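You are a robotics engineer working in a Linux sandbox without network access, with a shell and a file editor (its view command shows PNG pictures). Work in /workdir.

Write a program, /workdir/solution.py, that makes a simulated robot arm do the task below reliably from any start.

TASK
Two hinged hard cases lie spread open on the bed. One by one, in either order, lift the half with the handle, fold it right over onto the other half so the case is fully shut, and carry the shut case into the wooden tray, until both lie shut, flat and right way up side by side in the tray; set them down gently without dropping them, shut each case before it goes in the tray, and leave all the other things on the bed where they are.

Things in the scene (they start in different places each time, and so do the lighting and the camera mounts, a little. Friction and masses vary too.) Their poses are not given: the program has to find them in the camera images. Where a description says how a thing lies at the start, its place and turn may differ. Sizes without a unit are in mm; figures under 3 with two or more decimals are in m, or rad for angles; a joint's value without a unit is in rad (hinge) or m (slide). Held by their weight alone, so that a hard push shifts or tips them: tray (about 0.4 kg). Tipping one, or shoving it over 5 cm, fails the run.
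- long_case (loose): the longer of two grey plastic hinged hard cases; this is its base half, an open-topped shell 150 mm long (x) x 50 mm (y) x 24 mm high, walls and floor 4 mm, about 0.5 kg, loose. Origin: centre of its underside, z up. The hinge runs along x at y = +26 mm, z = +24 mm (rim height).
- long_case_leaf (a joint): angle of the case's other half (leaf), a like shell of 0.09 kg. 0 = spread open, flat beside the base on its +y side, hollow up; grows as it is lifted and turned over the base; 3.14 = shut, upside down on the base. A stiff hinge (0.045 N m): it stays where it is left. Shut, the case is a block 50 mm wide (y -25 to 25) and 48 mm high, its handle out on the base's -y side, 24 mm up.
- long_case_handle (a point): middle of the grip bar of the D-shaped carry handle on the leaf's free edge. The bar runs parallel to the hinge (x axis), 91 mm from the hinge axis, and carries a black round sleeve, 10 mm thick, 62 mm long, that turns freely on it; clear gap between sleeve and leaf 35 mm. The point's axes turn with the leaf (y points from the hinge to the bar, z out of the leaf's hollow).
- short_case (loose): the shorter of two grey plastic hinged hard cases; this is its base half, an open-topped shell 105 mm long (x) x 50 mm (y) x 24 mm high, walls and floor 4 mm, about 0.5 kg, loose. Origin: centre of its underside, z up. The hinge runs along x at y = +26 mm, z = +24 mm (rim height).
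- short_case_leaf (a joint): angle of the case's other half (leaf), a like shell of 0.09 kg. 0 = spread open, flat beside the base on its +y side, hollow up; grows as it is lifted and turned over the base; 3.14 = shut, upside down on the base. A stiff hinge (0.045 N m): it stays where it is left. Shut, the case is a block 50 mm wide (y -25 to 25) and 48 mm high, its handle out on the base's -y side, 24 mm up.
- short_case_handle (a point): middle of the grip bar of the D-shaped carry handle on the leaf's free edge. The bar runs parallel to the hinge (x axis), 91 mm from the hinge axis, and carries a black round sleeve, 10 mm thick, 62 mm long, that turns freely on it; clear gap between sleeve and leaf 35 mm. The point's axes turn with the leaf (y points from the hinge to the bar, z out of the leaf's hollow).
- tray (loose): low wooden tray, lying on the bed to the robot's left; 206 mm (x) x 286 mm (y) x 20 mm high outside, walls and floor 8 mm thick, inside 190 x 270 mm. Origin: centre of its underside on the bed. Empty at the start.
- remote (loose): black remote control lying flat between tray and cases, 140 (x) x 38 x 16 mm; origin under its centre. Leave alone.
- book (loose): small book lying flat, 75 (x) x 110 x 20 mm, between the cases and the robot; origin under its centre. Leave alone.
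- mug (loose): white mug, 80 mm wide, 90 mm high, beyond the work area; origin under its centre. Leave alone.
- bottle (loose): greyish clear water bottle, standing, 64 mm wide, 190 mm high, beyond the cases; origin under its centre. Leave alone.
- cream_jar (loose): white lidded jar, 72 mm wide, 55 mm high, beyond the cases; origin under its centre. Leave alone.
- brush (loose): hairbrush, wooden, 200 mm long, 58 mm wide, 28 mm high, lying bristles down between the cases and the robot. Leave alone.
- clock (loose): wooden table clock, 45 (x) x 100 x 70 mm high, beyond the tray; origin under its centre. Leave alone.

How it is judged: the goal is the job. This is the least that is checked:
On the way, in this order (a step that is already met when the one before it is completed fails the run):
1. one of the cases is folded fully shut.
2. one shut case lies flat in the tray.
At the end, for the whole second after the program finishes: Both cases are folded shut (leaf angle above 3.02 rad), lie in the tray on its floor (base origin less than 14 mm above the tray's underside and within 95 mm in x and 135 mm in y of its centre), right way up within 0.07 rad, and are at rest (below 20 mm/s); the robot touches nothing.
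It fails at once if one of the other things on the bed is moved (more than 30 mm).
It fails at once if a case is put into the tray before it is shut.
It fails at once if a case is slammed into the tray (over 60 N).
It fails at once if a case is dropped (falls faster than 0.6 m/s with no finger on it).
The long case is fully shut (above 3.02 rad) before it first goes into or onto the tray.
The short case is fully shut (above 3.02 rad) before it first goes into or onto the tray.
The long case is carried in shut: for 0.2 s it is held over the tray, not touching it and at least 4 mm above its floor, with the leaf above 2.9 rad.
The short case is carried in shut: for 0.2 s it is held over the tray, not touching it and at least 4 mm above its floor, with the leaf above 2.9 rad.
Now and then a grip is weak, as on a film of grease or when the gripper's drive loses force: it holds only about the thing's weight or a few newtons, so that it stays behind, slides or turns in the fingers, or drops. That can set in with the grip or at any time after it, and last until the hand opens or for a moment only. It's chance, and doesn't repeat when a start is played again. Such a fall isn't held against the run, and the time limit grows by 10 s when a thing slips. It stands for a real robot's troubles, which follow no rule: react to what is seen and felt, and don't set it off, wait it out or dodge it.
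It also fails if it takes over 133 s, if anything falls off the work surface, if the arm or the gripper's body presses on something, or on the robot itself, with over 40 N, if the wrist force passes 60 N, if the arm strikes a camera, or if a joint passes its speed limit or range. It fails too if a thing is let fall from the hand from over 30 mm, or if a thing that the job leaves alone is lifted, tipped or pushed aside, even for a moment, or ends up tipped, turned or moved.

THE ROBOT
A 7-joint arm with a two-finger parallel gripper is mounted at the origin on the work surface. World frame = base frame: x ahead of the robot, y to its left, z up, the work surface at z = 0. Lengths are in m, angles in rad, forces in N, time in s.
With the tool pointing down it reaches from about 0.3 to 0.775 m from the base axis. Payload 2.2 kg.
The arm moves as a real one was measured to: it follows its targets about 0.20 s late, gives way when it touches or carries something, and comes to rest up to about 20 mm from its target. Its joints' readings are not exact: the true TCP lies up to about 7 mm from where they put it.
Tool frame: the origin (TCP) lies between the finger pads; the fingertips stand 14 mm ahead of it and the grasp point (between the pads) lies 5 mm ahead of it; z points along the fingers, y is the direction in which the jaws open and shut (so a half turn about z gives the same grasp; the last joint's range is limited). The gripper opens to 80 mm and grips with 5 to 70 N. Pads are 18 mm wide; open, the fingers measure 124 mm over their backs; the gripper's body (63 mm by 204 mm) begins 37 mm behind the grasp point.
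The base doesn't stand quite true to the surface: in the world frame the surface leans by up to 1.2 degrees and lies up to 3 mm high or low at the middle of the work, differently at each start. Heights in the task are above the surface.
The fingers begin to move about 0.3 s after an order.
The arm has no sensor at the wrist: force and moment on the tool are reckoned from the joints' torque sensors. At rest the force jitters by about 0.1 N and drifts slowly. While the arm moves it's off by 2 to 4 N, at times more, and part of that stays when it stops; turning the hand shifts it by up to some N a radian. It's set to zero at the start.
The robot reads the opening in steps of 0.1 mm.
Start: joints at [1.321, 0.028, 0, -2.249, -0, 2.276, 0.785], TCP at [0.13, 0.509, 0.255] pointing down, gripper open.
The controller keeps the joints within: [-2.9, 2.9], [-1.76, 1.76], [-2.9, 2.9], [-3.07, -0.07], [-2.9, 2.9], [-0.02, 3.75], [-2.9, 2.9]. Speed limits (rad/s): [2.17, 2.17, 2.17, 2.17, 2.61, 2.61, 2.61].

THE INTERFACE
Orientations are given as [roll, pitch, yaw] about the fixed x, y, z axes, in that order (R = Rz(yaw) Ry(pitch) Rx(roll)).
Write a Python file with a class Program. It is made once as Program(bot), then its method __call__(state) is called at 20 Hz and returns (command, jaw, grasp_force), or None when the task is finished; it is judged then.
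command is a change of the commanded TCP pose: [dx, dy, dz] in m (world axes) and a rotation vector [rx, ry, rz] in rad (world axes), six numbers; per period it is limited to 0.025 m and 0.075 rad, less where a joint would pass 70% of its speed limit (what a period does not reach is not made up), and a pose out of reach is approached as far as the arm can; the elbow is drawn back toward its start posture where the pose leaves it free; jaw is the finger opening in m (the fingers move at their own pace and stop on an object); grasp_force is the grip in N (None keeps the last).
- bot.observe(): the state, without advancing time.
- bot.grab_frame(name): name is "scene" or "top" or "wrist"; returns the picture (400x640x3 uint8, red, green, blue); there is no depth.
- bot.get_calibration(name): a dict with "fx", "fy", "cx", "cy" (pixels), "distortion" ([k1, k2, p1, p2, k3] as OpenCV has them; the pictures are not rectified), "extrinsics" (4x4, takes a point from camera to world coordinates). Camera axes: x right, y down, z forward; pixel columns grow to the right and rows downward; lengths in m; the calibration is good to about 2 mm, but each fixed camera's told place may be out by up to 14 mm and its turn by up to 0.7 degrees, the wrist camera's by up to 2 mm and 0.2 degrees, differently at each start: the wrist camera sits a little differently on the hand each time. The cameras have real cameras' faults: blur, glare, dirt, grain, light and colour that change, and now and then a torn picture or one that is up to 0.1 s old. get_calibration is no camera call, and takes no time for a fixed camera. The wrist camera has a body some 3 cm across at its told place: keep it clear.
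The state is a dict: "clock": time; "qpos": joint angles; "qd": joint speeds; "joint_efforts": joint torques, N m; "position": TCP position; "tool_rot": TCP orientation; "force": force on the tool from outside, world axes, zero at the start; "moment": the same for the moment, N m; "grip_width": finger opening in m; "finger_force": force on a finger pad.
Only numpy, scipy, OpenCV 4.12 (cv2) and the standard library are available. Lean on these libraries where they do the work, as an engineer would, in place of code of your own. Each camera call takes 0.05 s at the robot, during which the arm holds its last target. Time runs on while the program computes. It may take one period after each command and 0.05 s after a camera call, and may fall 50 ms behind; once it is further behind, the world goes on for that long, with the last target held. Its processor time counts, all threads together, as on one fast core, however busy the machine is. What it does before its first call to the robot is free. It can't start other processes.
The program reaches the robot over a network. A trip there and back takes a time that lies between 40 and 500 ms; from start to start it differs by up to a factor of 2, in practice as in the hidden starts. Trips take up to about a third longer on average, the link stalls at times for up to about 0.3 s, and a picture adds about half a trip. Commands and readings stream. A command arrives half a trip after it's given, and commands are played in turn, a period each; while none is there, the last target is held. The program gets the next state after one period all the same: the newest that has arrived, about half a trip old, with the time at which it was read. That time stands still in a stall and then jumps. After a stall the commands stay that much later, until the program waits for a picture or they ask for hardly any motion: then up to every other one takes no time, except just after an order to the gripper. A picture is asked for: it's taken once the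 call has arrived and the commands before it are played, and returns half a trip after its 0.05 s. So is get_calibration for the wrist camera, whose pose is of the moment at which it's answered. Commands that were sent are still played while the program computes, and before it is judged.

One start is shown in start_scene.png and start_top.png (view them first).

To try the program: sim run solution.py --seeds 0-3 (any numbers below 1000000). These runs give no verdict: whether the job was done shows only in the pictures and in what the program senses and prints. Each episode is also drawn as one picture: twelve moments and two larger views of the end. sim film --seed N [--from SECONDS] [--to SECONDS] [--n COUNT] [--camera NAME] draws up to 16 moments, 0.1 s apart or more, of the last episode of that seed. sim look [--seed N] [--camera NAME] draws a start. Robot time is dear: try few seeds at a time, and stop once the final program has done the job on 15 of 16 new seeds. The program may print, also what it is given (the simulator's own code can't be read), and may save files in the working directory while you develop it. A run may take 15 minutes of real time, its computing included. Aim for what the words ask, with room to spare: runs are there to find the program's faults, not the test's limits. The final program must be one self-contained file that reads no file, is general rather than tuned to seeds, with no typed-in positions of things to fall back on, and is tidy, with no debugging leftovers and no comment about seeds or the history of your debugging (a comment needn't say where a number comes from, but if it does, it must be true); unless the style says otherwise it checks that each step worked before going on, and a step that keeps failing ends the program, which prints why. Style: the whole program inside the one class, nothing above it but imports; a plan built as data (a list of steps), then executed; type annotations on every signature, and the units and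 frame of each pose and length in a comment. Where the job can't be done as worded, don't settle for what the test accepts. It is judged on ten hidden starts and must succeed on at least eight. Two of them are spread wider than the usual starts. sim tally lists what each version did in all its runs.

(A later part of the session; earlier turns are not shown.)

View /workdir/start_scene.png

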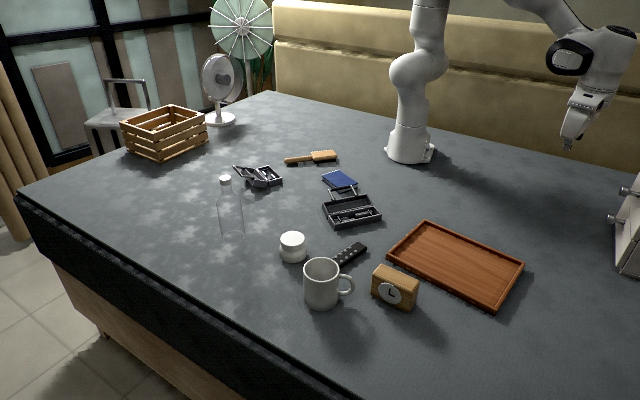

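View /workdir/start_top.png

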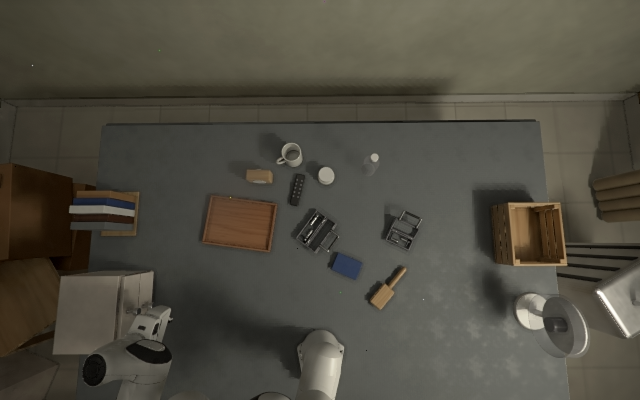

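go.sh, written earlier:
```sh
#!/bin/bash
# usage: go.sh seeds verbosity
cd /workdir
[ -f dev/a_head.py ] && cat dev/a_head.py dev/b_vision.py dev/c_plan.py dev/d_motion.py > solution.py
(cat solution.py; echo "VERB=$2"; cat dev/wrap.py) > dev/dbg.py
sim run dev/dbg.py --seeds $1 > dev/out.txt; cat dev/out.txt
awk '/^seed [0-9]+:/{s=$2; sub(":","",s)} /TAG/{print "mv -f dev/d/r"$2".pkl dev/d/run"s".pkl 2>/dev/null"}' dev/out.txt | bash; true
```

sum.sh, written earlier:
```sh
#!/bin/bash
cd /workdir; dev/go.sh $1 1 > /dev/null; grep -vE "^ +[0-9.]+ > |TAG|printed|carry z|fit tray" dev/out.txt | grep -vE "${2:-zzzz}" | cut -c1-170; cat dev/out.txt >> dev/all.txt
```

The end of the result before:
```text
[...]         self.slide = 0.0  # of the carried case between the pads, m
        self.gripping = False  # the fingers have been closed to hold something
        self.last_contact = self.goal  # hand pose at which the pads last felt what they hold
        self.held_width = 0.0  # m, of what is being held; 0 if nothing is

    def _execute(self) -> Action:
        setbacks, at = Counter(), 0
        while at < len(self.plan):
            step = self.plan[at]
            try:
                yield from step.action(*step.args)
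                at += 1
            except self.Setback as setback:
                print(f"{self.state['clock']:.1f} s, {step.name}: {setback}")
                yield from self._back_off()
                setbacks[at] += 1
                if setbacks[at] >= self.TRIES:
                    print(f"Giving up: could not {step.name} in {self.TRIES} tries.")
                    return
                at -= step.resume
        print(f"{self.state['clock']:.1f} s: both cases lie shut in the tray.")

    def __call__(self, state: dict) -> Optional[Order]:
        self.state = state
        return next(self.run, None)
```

```bash
cd /workdir && cp solution.py dev/sol_prev.py && cat > /tmp/e.py <<'EOF'
import sys
sys.path.insert(0,'dev')
from ed import F
f=F('solution.py')
f.rep('''        yield from self._swing(case, list(arc[1:]), self.SHELL_WALL)
        case.pose = raised
''','''        yield from self._swing(case, arc[1:], self.SHELL_WALL, raised)
''')
f.rep('''        yield from self._swing(case, [self._hand_on_bar(stage, fold) for stage in stages], 2 * self.SLEEVE_RADIUS)
        case.pose = stages[-1]
''','''        arc = np.array([self._hand_on_bar(stage, fold) for stage in stages])
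        yield from self._swing(case, arc, 2 * self.SLEEVE_RADIUS, stages[-1])
''')
f.rep('''    def _swing(self, case: Body, arc: list[np.ndarray], width: float) -> Action:
        """Grips a part of the leaf that is width (m) thick, follows the hand poses of arc, and lets go."""
        case.loose = True
        yield from self._grip(width, self.BAR_FORCE)
        yield from self._move(arc, 0.075, 1.1)
        yield from self._set_jaw(self.JAW_BAR, self.BAR_FORCE)
        yield from self._move([self._drawn_back(0.035)], 0.2)
        case.loose = False
''','''    def _swing(self, case: Body, arc: np.ndarray, width: float, result: np.ndarray) -> Action:
        """Grips a part of the leaf that is width (m) thick, follows the hand poses of arc, and lets go, which
        leaves the case at the body pose result. If the fingers close on nothing, feels for it higher and lower."""
        case.loose = True
        for lift in self.FEEL_LIFTS:
            if lift:
                yield from self._set_jaw(self.JAW_BAR, self.BAR_FORCE)
                yield from self._move([arc[0] + [0, 0, lift, 0, 0, 0]], 0.1)
            yield from self._set_jaw(0.0, self.BAR_FORCE)
            if self.state["grip_width"] > 0.6 * width:
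                break
        self._confirm_grip(width)
        yield from self._move(arc + [0, 0, lift, 0, 0, 0], 0.075, 1.1)
        yield from self._set_jaw(self.JAW_BAR, self.BAR_FORCE)
        yield from self._move([self._drawn_back(0.035)], 0.2)
        case.pose, case.loose = result + [0, 0, lift, 0, 0, 0, 0], False
''')
f.rep('''    def _grip(self, width: float, force: float) -> Action:
        """Closes on something width (m) wide with force (N), and from then on watches that it stays held."""
        yield from self._set_jaw(0.0, force)
''','''    def _confirm_grip(self, width: float) -> None:
        """Checks that the fingers hold something width (m) wide, and from then on has the hold watched."""
''')
f.rep('''self.state["finger_force"] < force / 2:''','''self.state["finger_force"] < self.grip_force / 2:''')
f.rep('''        yield from self._grip(self.CASE_WIDTH, self.CASE_FORCE)
''','''        yield from self._set_jaw(0.0, self.CASE_FORCE)
        self._confirm_grip(self.CASE_WIDTH)
''')
f.rep('''    CREEP = 0.003 ''','''    FEEL_LIFTS = (0.0, 0.009, -0.008)  # heights above its seen place at which a part of a leaf is felt for, m
    CREEP = 0.003 ''')
f.rep('''    TIGHT, NO_ROOM = 4.5''','''    INTRUSION_COST = 400.0  # of a motion, per m that it enters the margin
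    TIGHT, NO_ROOM = 4.5''')
f.rep("cost + 400 * intrusion(option)","cost + self.INTRUSION_COST * intrusion(option)")
f.rep('''        return option


''','''        return option

''')
f.rep('''        """For body poses (n, 7): each edge point's homogeneous pixel, its normal in the picture, the sign that the gradient
        should have along that normal (0 if not known), and its weight (0 if it is hidden)."""''','''        """For body poses (n, 7): each edge point's homogeneous pixel, its normal in the picture, the sign that the
        gradient should have along that normal (0 if not known), and its weight (0 if it is hidden)."""''')
f.rep('''            return self._best_fit(view, field, case, self._scan(view, field, case, poses, 0.0165, 0.0015, 6), self.NEW_SPREAD)
        return self._likelier(*(self._best_fit(
            view, field, case, self._scan(view, field, case, self._varied(pose, np.arange(-0.1, 0.11, 0.02), angles), 0.021, 0.0015, 3),
            self.SHUT_SPREAD if level else self.TILTED_SPREAD) for angles in ([np.pi], [2.9, 2.75, 2.6])))
''','''            guesses = self._scan(view, field, case, poses, 0.0165, 0.0015, 6)
            return self._best_fit(view, field, case, guesses, self.NEW_SPREAD)
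        fits = []
        for angles in ([np.pi], [2.9, 2.75, 2.6]):  # shut, or ajar
            poses = self._varied(pose, np.arange(-0.1, 0.11, 0.02), angles)
            guesses = self._scan(view, field, case, poses, 0.021, 0.0015, 3)
            fits.append(self._best_fit(view, field, case, guesses, self.SHUT_SPREAD if level else self.TILTED_SPREAD))
        return self._likelier(*fits)
''')
f.rep('''        for side, turns, lean in itertools.product((-1, 1), self._half_turns(case.pose + [0, 0, 0, 0, 0, np.pi / 2, 0]), (-0.15, 0.0)):
            wall = np.array([side * (case.size[0] - self.SHELL_WALL) / 2, 2 * self.HINGE[1] + 0.002, self.SHELL_HEIGHT - 0.002])
''','''        edgeways = self._half_turns(case.pose + [0, 0, 0, 0, 0, np.pi / 2, 0])
        for side, turns, lean in itertools.product((-1, 1), edgeways, (-0.15, 0.0)):
            wall = np.array([side * (case.size[0] - self.SHELL_WALL) / 2, 2 * self.HINGE[1] + 0.002,
                             self.SHELL_HEIGHT - 0.002])
''')
f.rep('''    def _tray(cls) -> Body:
''','''    def _tray(cls) -> Body:
        """The tray, with the outer edge of its rim."""
''')
f.rep('''shrink: int = 1) -> View:
        lens =''','''shrink: int = 1) -> View:
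        """Prepares a camera's picture for fitting, made shrink times smaller."""
        lens =''')
f.rep('''pixels: np.ndarray) -> np.ndarray:
        return cv2.remap''','''pixels: np.ndarray) -> np.ndarray:
        """The image's values at a table of pixels (column, row)."""
        return cv2.remap''')
f.rep('''    def _settle(self) -> Action:
''','''    def _settle(self) -> Action:
        """Waits until the arm is at rest."""
''')
f.rep('''    def _trim(self) -> Action:
''','''    def _trim(self) -> Action:
        """Lets the arm come to rest and takes up its error."""
''')
f.rep('''    def _measure_tray(self) -> Action:
''','''    def _measure_tray(self) -> Action:
        """Measures the tray from straight above with the wrist camera."""
''')
f.rep('''    def _check_shut(self, index: int) -> Action:
''','''    def _check_shut(self, index: int) -> Action:
        """Looks that the leaf is down, which also shows where the fold has left the base."""
''')
f.rep('''    def _check_stowed(self, index: int) -> Action:
''','''    def _check_stowed(self, index: int) -> Action:
        """Looks that the case lies in the tray as it should."""
''')
f.rep('''    def _execute(self) -> Action:
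''','''    def _execute(self) -> Action:
        """Runs the plan. After a setback it resumes at an earlier step; a step that keeps failing ends it."""
''')
f.rep('''        self.goal = np.zeros(6)  # hand pose that the arm is meant to have
        self.goal = self._hand()
''','''        self.goal = np.zeros(6)  # picks the turn in which the first yaw is counted
        self.goal = self._hand()  # hand pose that the arm is meant to have
''')
f.rep('''            guess''','''            guess''') if False else None
f.save()
EOF
python3 /tmp/e.py; awk 'length>120{print FILENAME":"FNR": "length}' solution.py; cat dev/wrap.py; cat dev/sum.sh
```

```text
solution.py:167: 121
solution.py:226: 122
solution.py:360: 124
solution.py:366: 127
solution.py:395: 123
solution.py:417: 121
solution.py:425: 124
solution.py:428: 124
solution.py:437: 122
solution.py:441: 131
solution.py:527: 126
solution.py:551: 123
solution.py:580: 125
solution.py:639: 127
solution.py:642: 125
solution.py:650: 124
solution.py:752: 124
solution.py:827: 124
solution.py:860: 124
solution.py:886: 129
solution.py:887: 125
solution.py:923: 123
solution.py:931: 127
solution.py:1003: 121

import pickle, time, os
np.set_printoptions(precision=3,suppress=True,linewidth=200)
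Base=Program
class Program(Base):
    def __init__(s,bot):
        s.L=[];s.S=[];s.F=[];s.tag=str(time.time_ns())[-11:-3];s.stepname=''
        super().__init__(bot)
        def wrap(st):
            def f(*a):
                s.stepname=st.name; print(f"{s.state['clock']:.1f} > {st.name}") if VERB else 0
                yield from st.action(*a)
            return st._replace(action=f)
        s.plan=[wrap(st) for st in s.plan]
    def _view(s,cam,pic,cal,shrink=1):
        s.S.append((cam,pic,cal,s.state,s.stepname if shrink==1 else 'inhand')); return super()._view(cam,pic,cal,shrink)
    def note(s,body,r,kind):
        s.F.append((len(s.S)-1,body.name,tuple(r),None if body.pose is None else body.pose.copy(),kind))
        if VERB: print('   fit',len(s.F)-1,kind,body.name,(r[0][:3]*1e3).round(1),r[0][3:],np.round(r[1]),round(r[2],2))
        return r
    def _best_fit(s,view,g,body,guesses,spread):
        r=super()._best_fit(view,g,body,guesses,spread)
        return s.note(body,r,'new') if s.stepname.startswith('find') or not body.hinged else r
    def _fit_near(s,v,c): return s.note(c,super()._fit_near(v,c),'near')
    def _fit_loose(s,v,c,h): return s.note(c,super()._fit_loose(v,c,h),'loose')
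    def _slide_in_hand(s,*a):
        r=super()._slide_in_hand(*a); print('   hold',round(r[0]*1e3,1),round(r[1],2)); return r
    def _lower_onto(s,hands,speed):
        yield from super()._lower_onto(hands,speed); print('   touch',round((s._hand()[2]-hands[-1][2])*1e3,1))
    def _plan_fold(s,c):
        r=super()._plan_fold(c)
        if VERB or r[0]>.35: print('   fold',c.name,round(r[0],2),tuple(r[1] or ()))
        return r
    def _plan_carry(s,c,side):
        r=super()._plan_carry(c,side)
        if VERB: print('   carry z',r[1][3][2].round(3),'yaw',r[1][[0,-1],3])
        return r
    def _wait(s,*a):
        yield from super()._wait(*a)
        if VERB>1: print(f"      {s.state['clock']:.1f} err",((s._hand()-s.goal)*1e3).round(1),'F',s.state['force'].round(1),'w',round(s.state['grip_width']*1e3,1),round(s.state['finger_force'],1),'z',round(s.goal[2]*1e3))
    def __call__(s,st):
        try: r=super().__call__(st)
        except Exception:
            import traceback; traceback.print_exc(); r=None
        if len(s.L)%300==299: s.dump()
        if r is not None and FAULT: r=s.fault(r,st)
        s.L.append((st,s.goal.copy(),s.trim.copy(),s.jaw,s.stepname,s.held_width))
        if r is None or (st['clock']>125 and len(s.L)%40==0):
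            s.dump()
        return r
    def dump(s):
        if not hasattr(s,'told'): s.told=print('TAG',s.tag)
        pickle.dump(dict(L=s.L,S=s.S,F=s.F,things=[tuple(t) for t in s.things]),open(f'/workdir/dev/d/r{s.tag}.pkl','wb'))
    def fault(s,r,st):
        s.n=getattr(s,'n',{}); k=s.stepname
        if s.held_width and k not in getattr(s,'done',[]): s.n[k]=s.n.get(k,0)+1
        for name,when in FAULT.items():
            if name==k and s.n.get(k)==when: s.until=len(s.L)+10; s.done=getattr(s,'done',[])+[k]; s.n[k]+=1; s.w=s.held_width; print(f"{st['clock']:.1f} INJECT",k,s.goal)
        if len(s.L)<getattr(s,'until',0): return r[0],s.w+(0.004 if s.w>.03 else .02),r[2]
        return r
    def _approach(s,near,hand):
        if FAULT.get('high')==s.stepname: FAULT['high']=None; hand=hand+[0,0,.016,0,0,0]; print('INJECT high grip')
        yield from super()._approach(near,hand)
#!/bin/bash
cd /workdir; dev/go.sh $1 1 > /dev/null; grep -vE "^ +[0-9.]+ > |TAG|printed|carry z|fit tray" dev/out.txt | grep -vE "${2:-zzzz}" | cut -c1-170; cat dev/out.txt >> dev/all.txt
```

```bash
cd /workdir && awk 'length>120{print FNR": "$0}' solution.py; dev/sum.sh 13; cat dev/go.sh
```

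```text
167:                 lines.append(((x, leaf_y + wall, height), (x, bar_y, height), unlit, side * cls.LEG_RADIUS, False, True))
226:         lens = np.array([[calibration["fx"], 0, calibration["cx"]], [0, calibration["fy"], calibration["cy"]], [0, 0, 1]])
360:                 evidence = cls._edge_strength(cls._sample(field[:view.rows], moved[..., :2] / moved[..., 2:]), normal, sign)
366:     def _varied(pose: np.ndarray, yaws: Iterable[float], angles: Iterable[float], lifts: Iterable[float] = (0,)) -> np.ndarray:
395:         return other if other.evidence * other.strength > 1.5 * max(expected.evidence * expected.strength, 1) else expected
417:         guesses = self._scan(view, field, case, self._varied(last, np.arange(-0.5, 0.51, 0.04), [np.pi]), half, 0.002, 5)
425:         tilted = self._best_fit(view, field, case, self._scan(view, field, case, poses, 0.02, 0.002, 5), self.TILTED_SPREAD)
428:         guesses = self._scan(view, field, case, poses, 0.016, 0.002, 5) + self._guess_open_case(view, field, case, last[:3])
437:             turns = [Rotation.from_euler("xyz", hand[[4, 5, 3]]) * Rotation.from_euler("yz", [pitch, -half_turns * np.pi])
441:             fits.append(self._best_fit(view, field, case, self._scan(view, field, case, poses, 0.006, 0.001, 3), self.HELD_SPREAD))
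527:         solids += [solid for other in self.cases if other.name != case.name for solid in self._case_solids(other, other.pose)]
551:         return points @ Rotation.from_euler("xyz", hands[:, [4, 5, 3]]).as_matrix().transpose(0, 2, 1) + hands[:, None, :3]
580:     def _hand_at(pose: np.ndarray, point: np.ndarray, half_turns: float, lean: float = 0.0, back: float = 0.0) -> np.ndarray:
639:                                               for solid in self._case_solids(case, stages[i])[:2]]) for i in (0, len(arc) - 1))
642:         return (own + self._intrusion(points, obstacles) + self._intrusion(self._hand_points(grip, self.JAW_CASE), obstacles)
650:                 self._half_turns(case.pose), (0.0, 0.2, 0.4, 0.6, -0.25), (0.0, -0.3, -0.55), (0.0, -0.015, 0.015), draws)):
752:         lengths = np.linalg.norm(steps[:, :3], axis=1) / speed + np.linalg.norm(steps[:, 3:] * [1, 1.5, 1.5], axis=1) / rate
827:             raise self.Setback(f"the fingers closed to {1000 * self.state['grip_width']:.0f} mm, not {1000 * width:.0f} mm")
860:         frame[:3, :3], frame[:3, 3] = Rotation.from_euler("xyz", self.state["tool_rot"]).as_matrix(), self.state["position"]
886:         field = self._edge_field(np.clip(np.float32((view.warm - bed) / (wood - bed + 1e-6)), 0.15, 0.7), 0.05)  # no inner edges
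887:         guesses = self._scan(view, field, self.tray, self._varied(self.tray.pose, (-0.02, 0, 0.02), [0], (-0.007, 0, 0.007)),
923:         self.cases.sort(key=lambda case: 5 * np.linalg.norm(case.pose[:2] - self.tray.pose[:2]) + self._plan_fold(case)[0])
931:                   key=lambda yaw: abs(yaw - self.goal[3]) + 9 * (not self._reachable(np.array([[*case.pose[:3], yaw, 0, 0]]))))
1003:         arc = [self._hand_pressing(case.pose, half_turns, angle) for angle in np.linspace(case.pose[6] - 0.25, np.pi, 8)]
seed 13: ran (61.31 s, 13.56 s of it while the program computed)
  peaks (forces smoothed over 0.04 s; joint_speed as a share of its limit): {'wrist_N': 35.63, 'joint_speed': 0.51}
       fit 0 new tray [554.2 284.4   6. ] [ 0.001 -0.002 -0.121  0.   ] 61.0 0.9
       fit 1 new long case [453.8 -23.8   0.6] [ 0.    -0.001  3.078  0.043] 43.0 0.39
       fit 2 new short case [476.4 -25.2  -1.3] [-0.001 -0.002  3.089  0.634] 60.0 0.53
       fit 3 new long case [ 548.2 -221.8    1.8] [ 0.003 -0.003  3.787  0.277] 114.0 0.7
       fold long case 0.06 (-1, 0.0, 0.0, 0.0, 0.0)
       fold short case 0.01 (-1, 0.0, 0.0, 0.0, 0.0)
       fit 4 near short case [476.1 -22.6   0.8] [ 0.004 -0.002  3.09   0.487] 68.0 0.62
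       fold short case 0.0 (-1, 0.0, 0.0, 0.0, 0.0)
       fold short case 0.0 (-1, 0.0, 0.0, 0.0, 0.0)
       touch 6.2
       fit 5 near short case [456.1 -31.2   5.2] [-0.    -0.     3.127  2.6  ] 7.0 0.29
    30.4 s, check that the first case is shut: its shape does not fit the wrist picture
       fit 6 loose short case [471.6 -70.7   3.4] [0.    0.    3.063 3.143] 14.0 0.38
       fit 7 loose short case [460.7 -43.    3.9] [0.001 0.    3.068 1.605] 17.0 0.32
    36.0 s, measure the first case: it is not to be found again
       fit 8 loose short case [463.1 -94.   14.1] [0.389 0.012 3.13  3.141] 15.0 0.39
       fit 9 loose short case [351.7   3.8   4.5] [-0.    -0.     3.412  3.142] 8.0 0.3
    42.8 s, measure the first case: it is not to be found again
       fit 10 loose short case [463.6 -56.8   5.5] [-0.    -0.001  3.097  2.136] 14.0 0.32
       fit 11 loose short case [ 459.6 -128.6   24.9] [-0.176 -0.182  3.048  3.142] 16.0 0.41
    49.7 s, measure the first case: it is not to be found again
       fit 12 loose short case [ 464.3 -105.    12.2] [ 0.403 -0.003  3.106  3.142] 15.0 0.4
       fit 13 loose short case [ 460.6 -122.8   25.4] [-0.168 -0.189  3.057  3.142] 15.0 0.4
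    57.4 s, measure the first case: it is not to be found again
    Giving up: could not measure the first case in 4 tries.
seed 13 drawn, picture: /workdir/pics/film_28_13.png
1 run
#!/bin/bash
# usage: go.sh seeds verbosity
cd /workdir
[ -f dev/a_head.py ] && cat dev/a_head.py dev/b_vision.py dev/c_plan.py dev/d_motion.py > solution.py
(cat solution.py; echo "VERB=$2; FAULT=${FAULT:-{\}}"; cat dev/wrap.py) > dev/dbg.py
sim run dev/dbg.py --seeds $1 > dev/out.txt; cat dev/out.txt
awk '/^seed [0-9]+:/{s=$2; sub(":","",s)} /TAG/{print "mv -f dev/d/r"$2".pkl dev/d/run"s".pkl 2>/dev/null"}' dev/out.txt | bash; true
```

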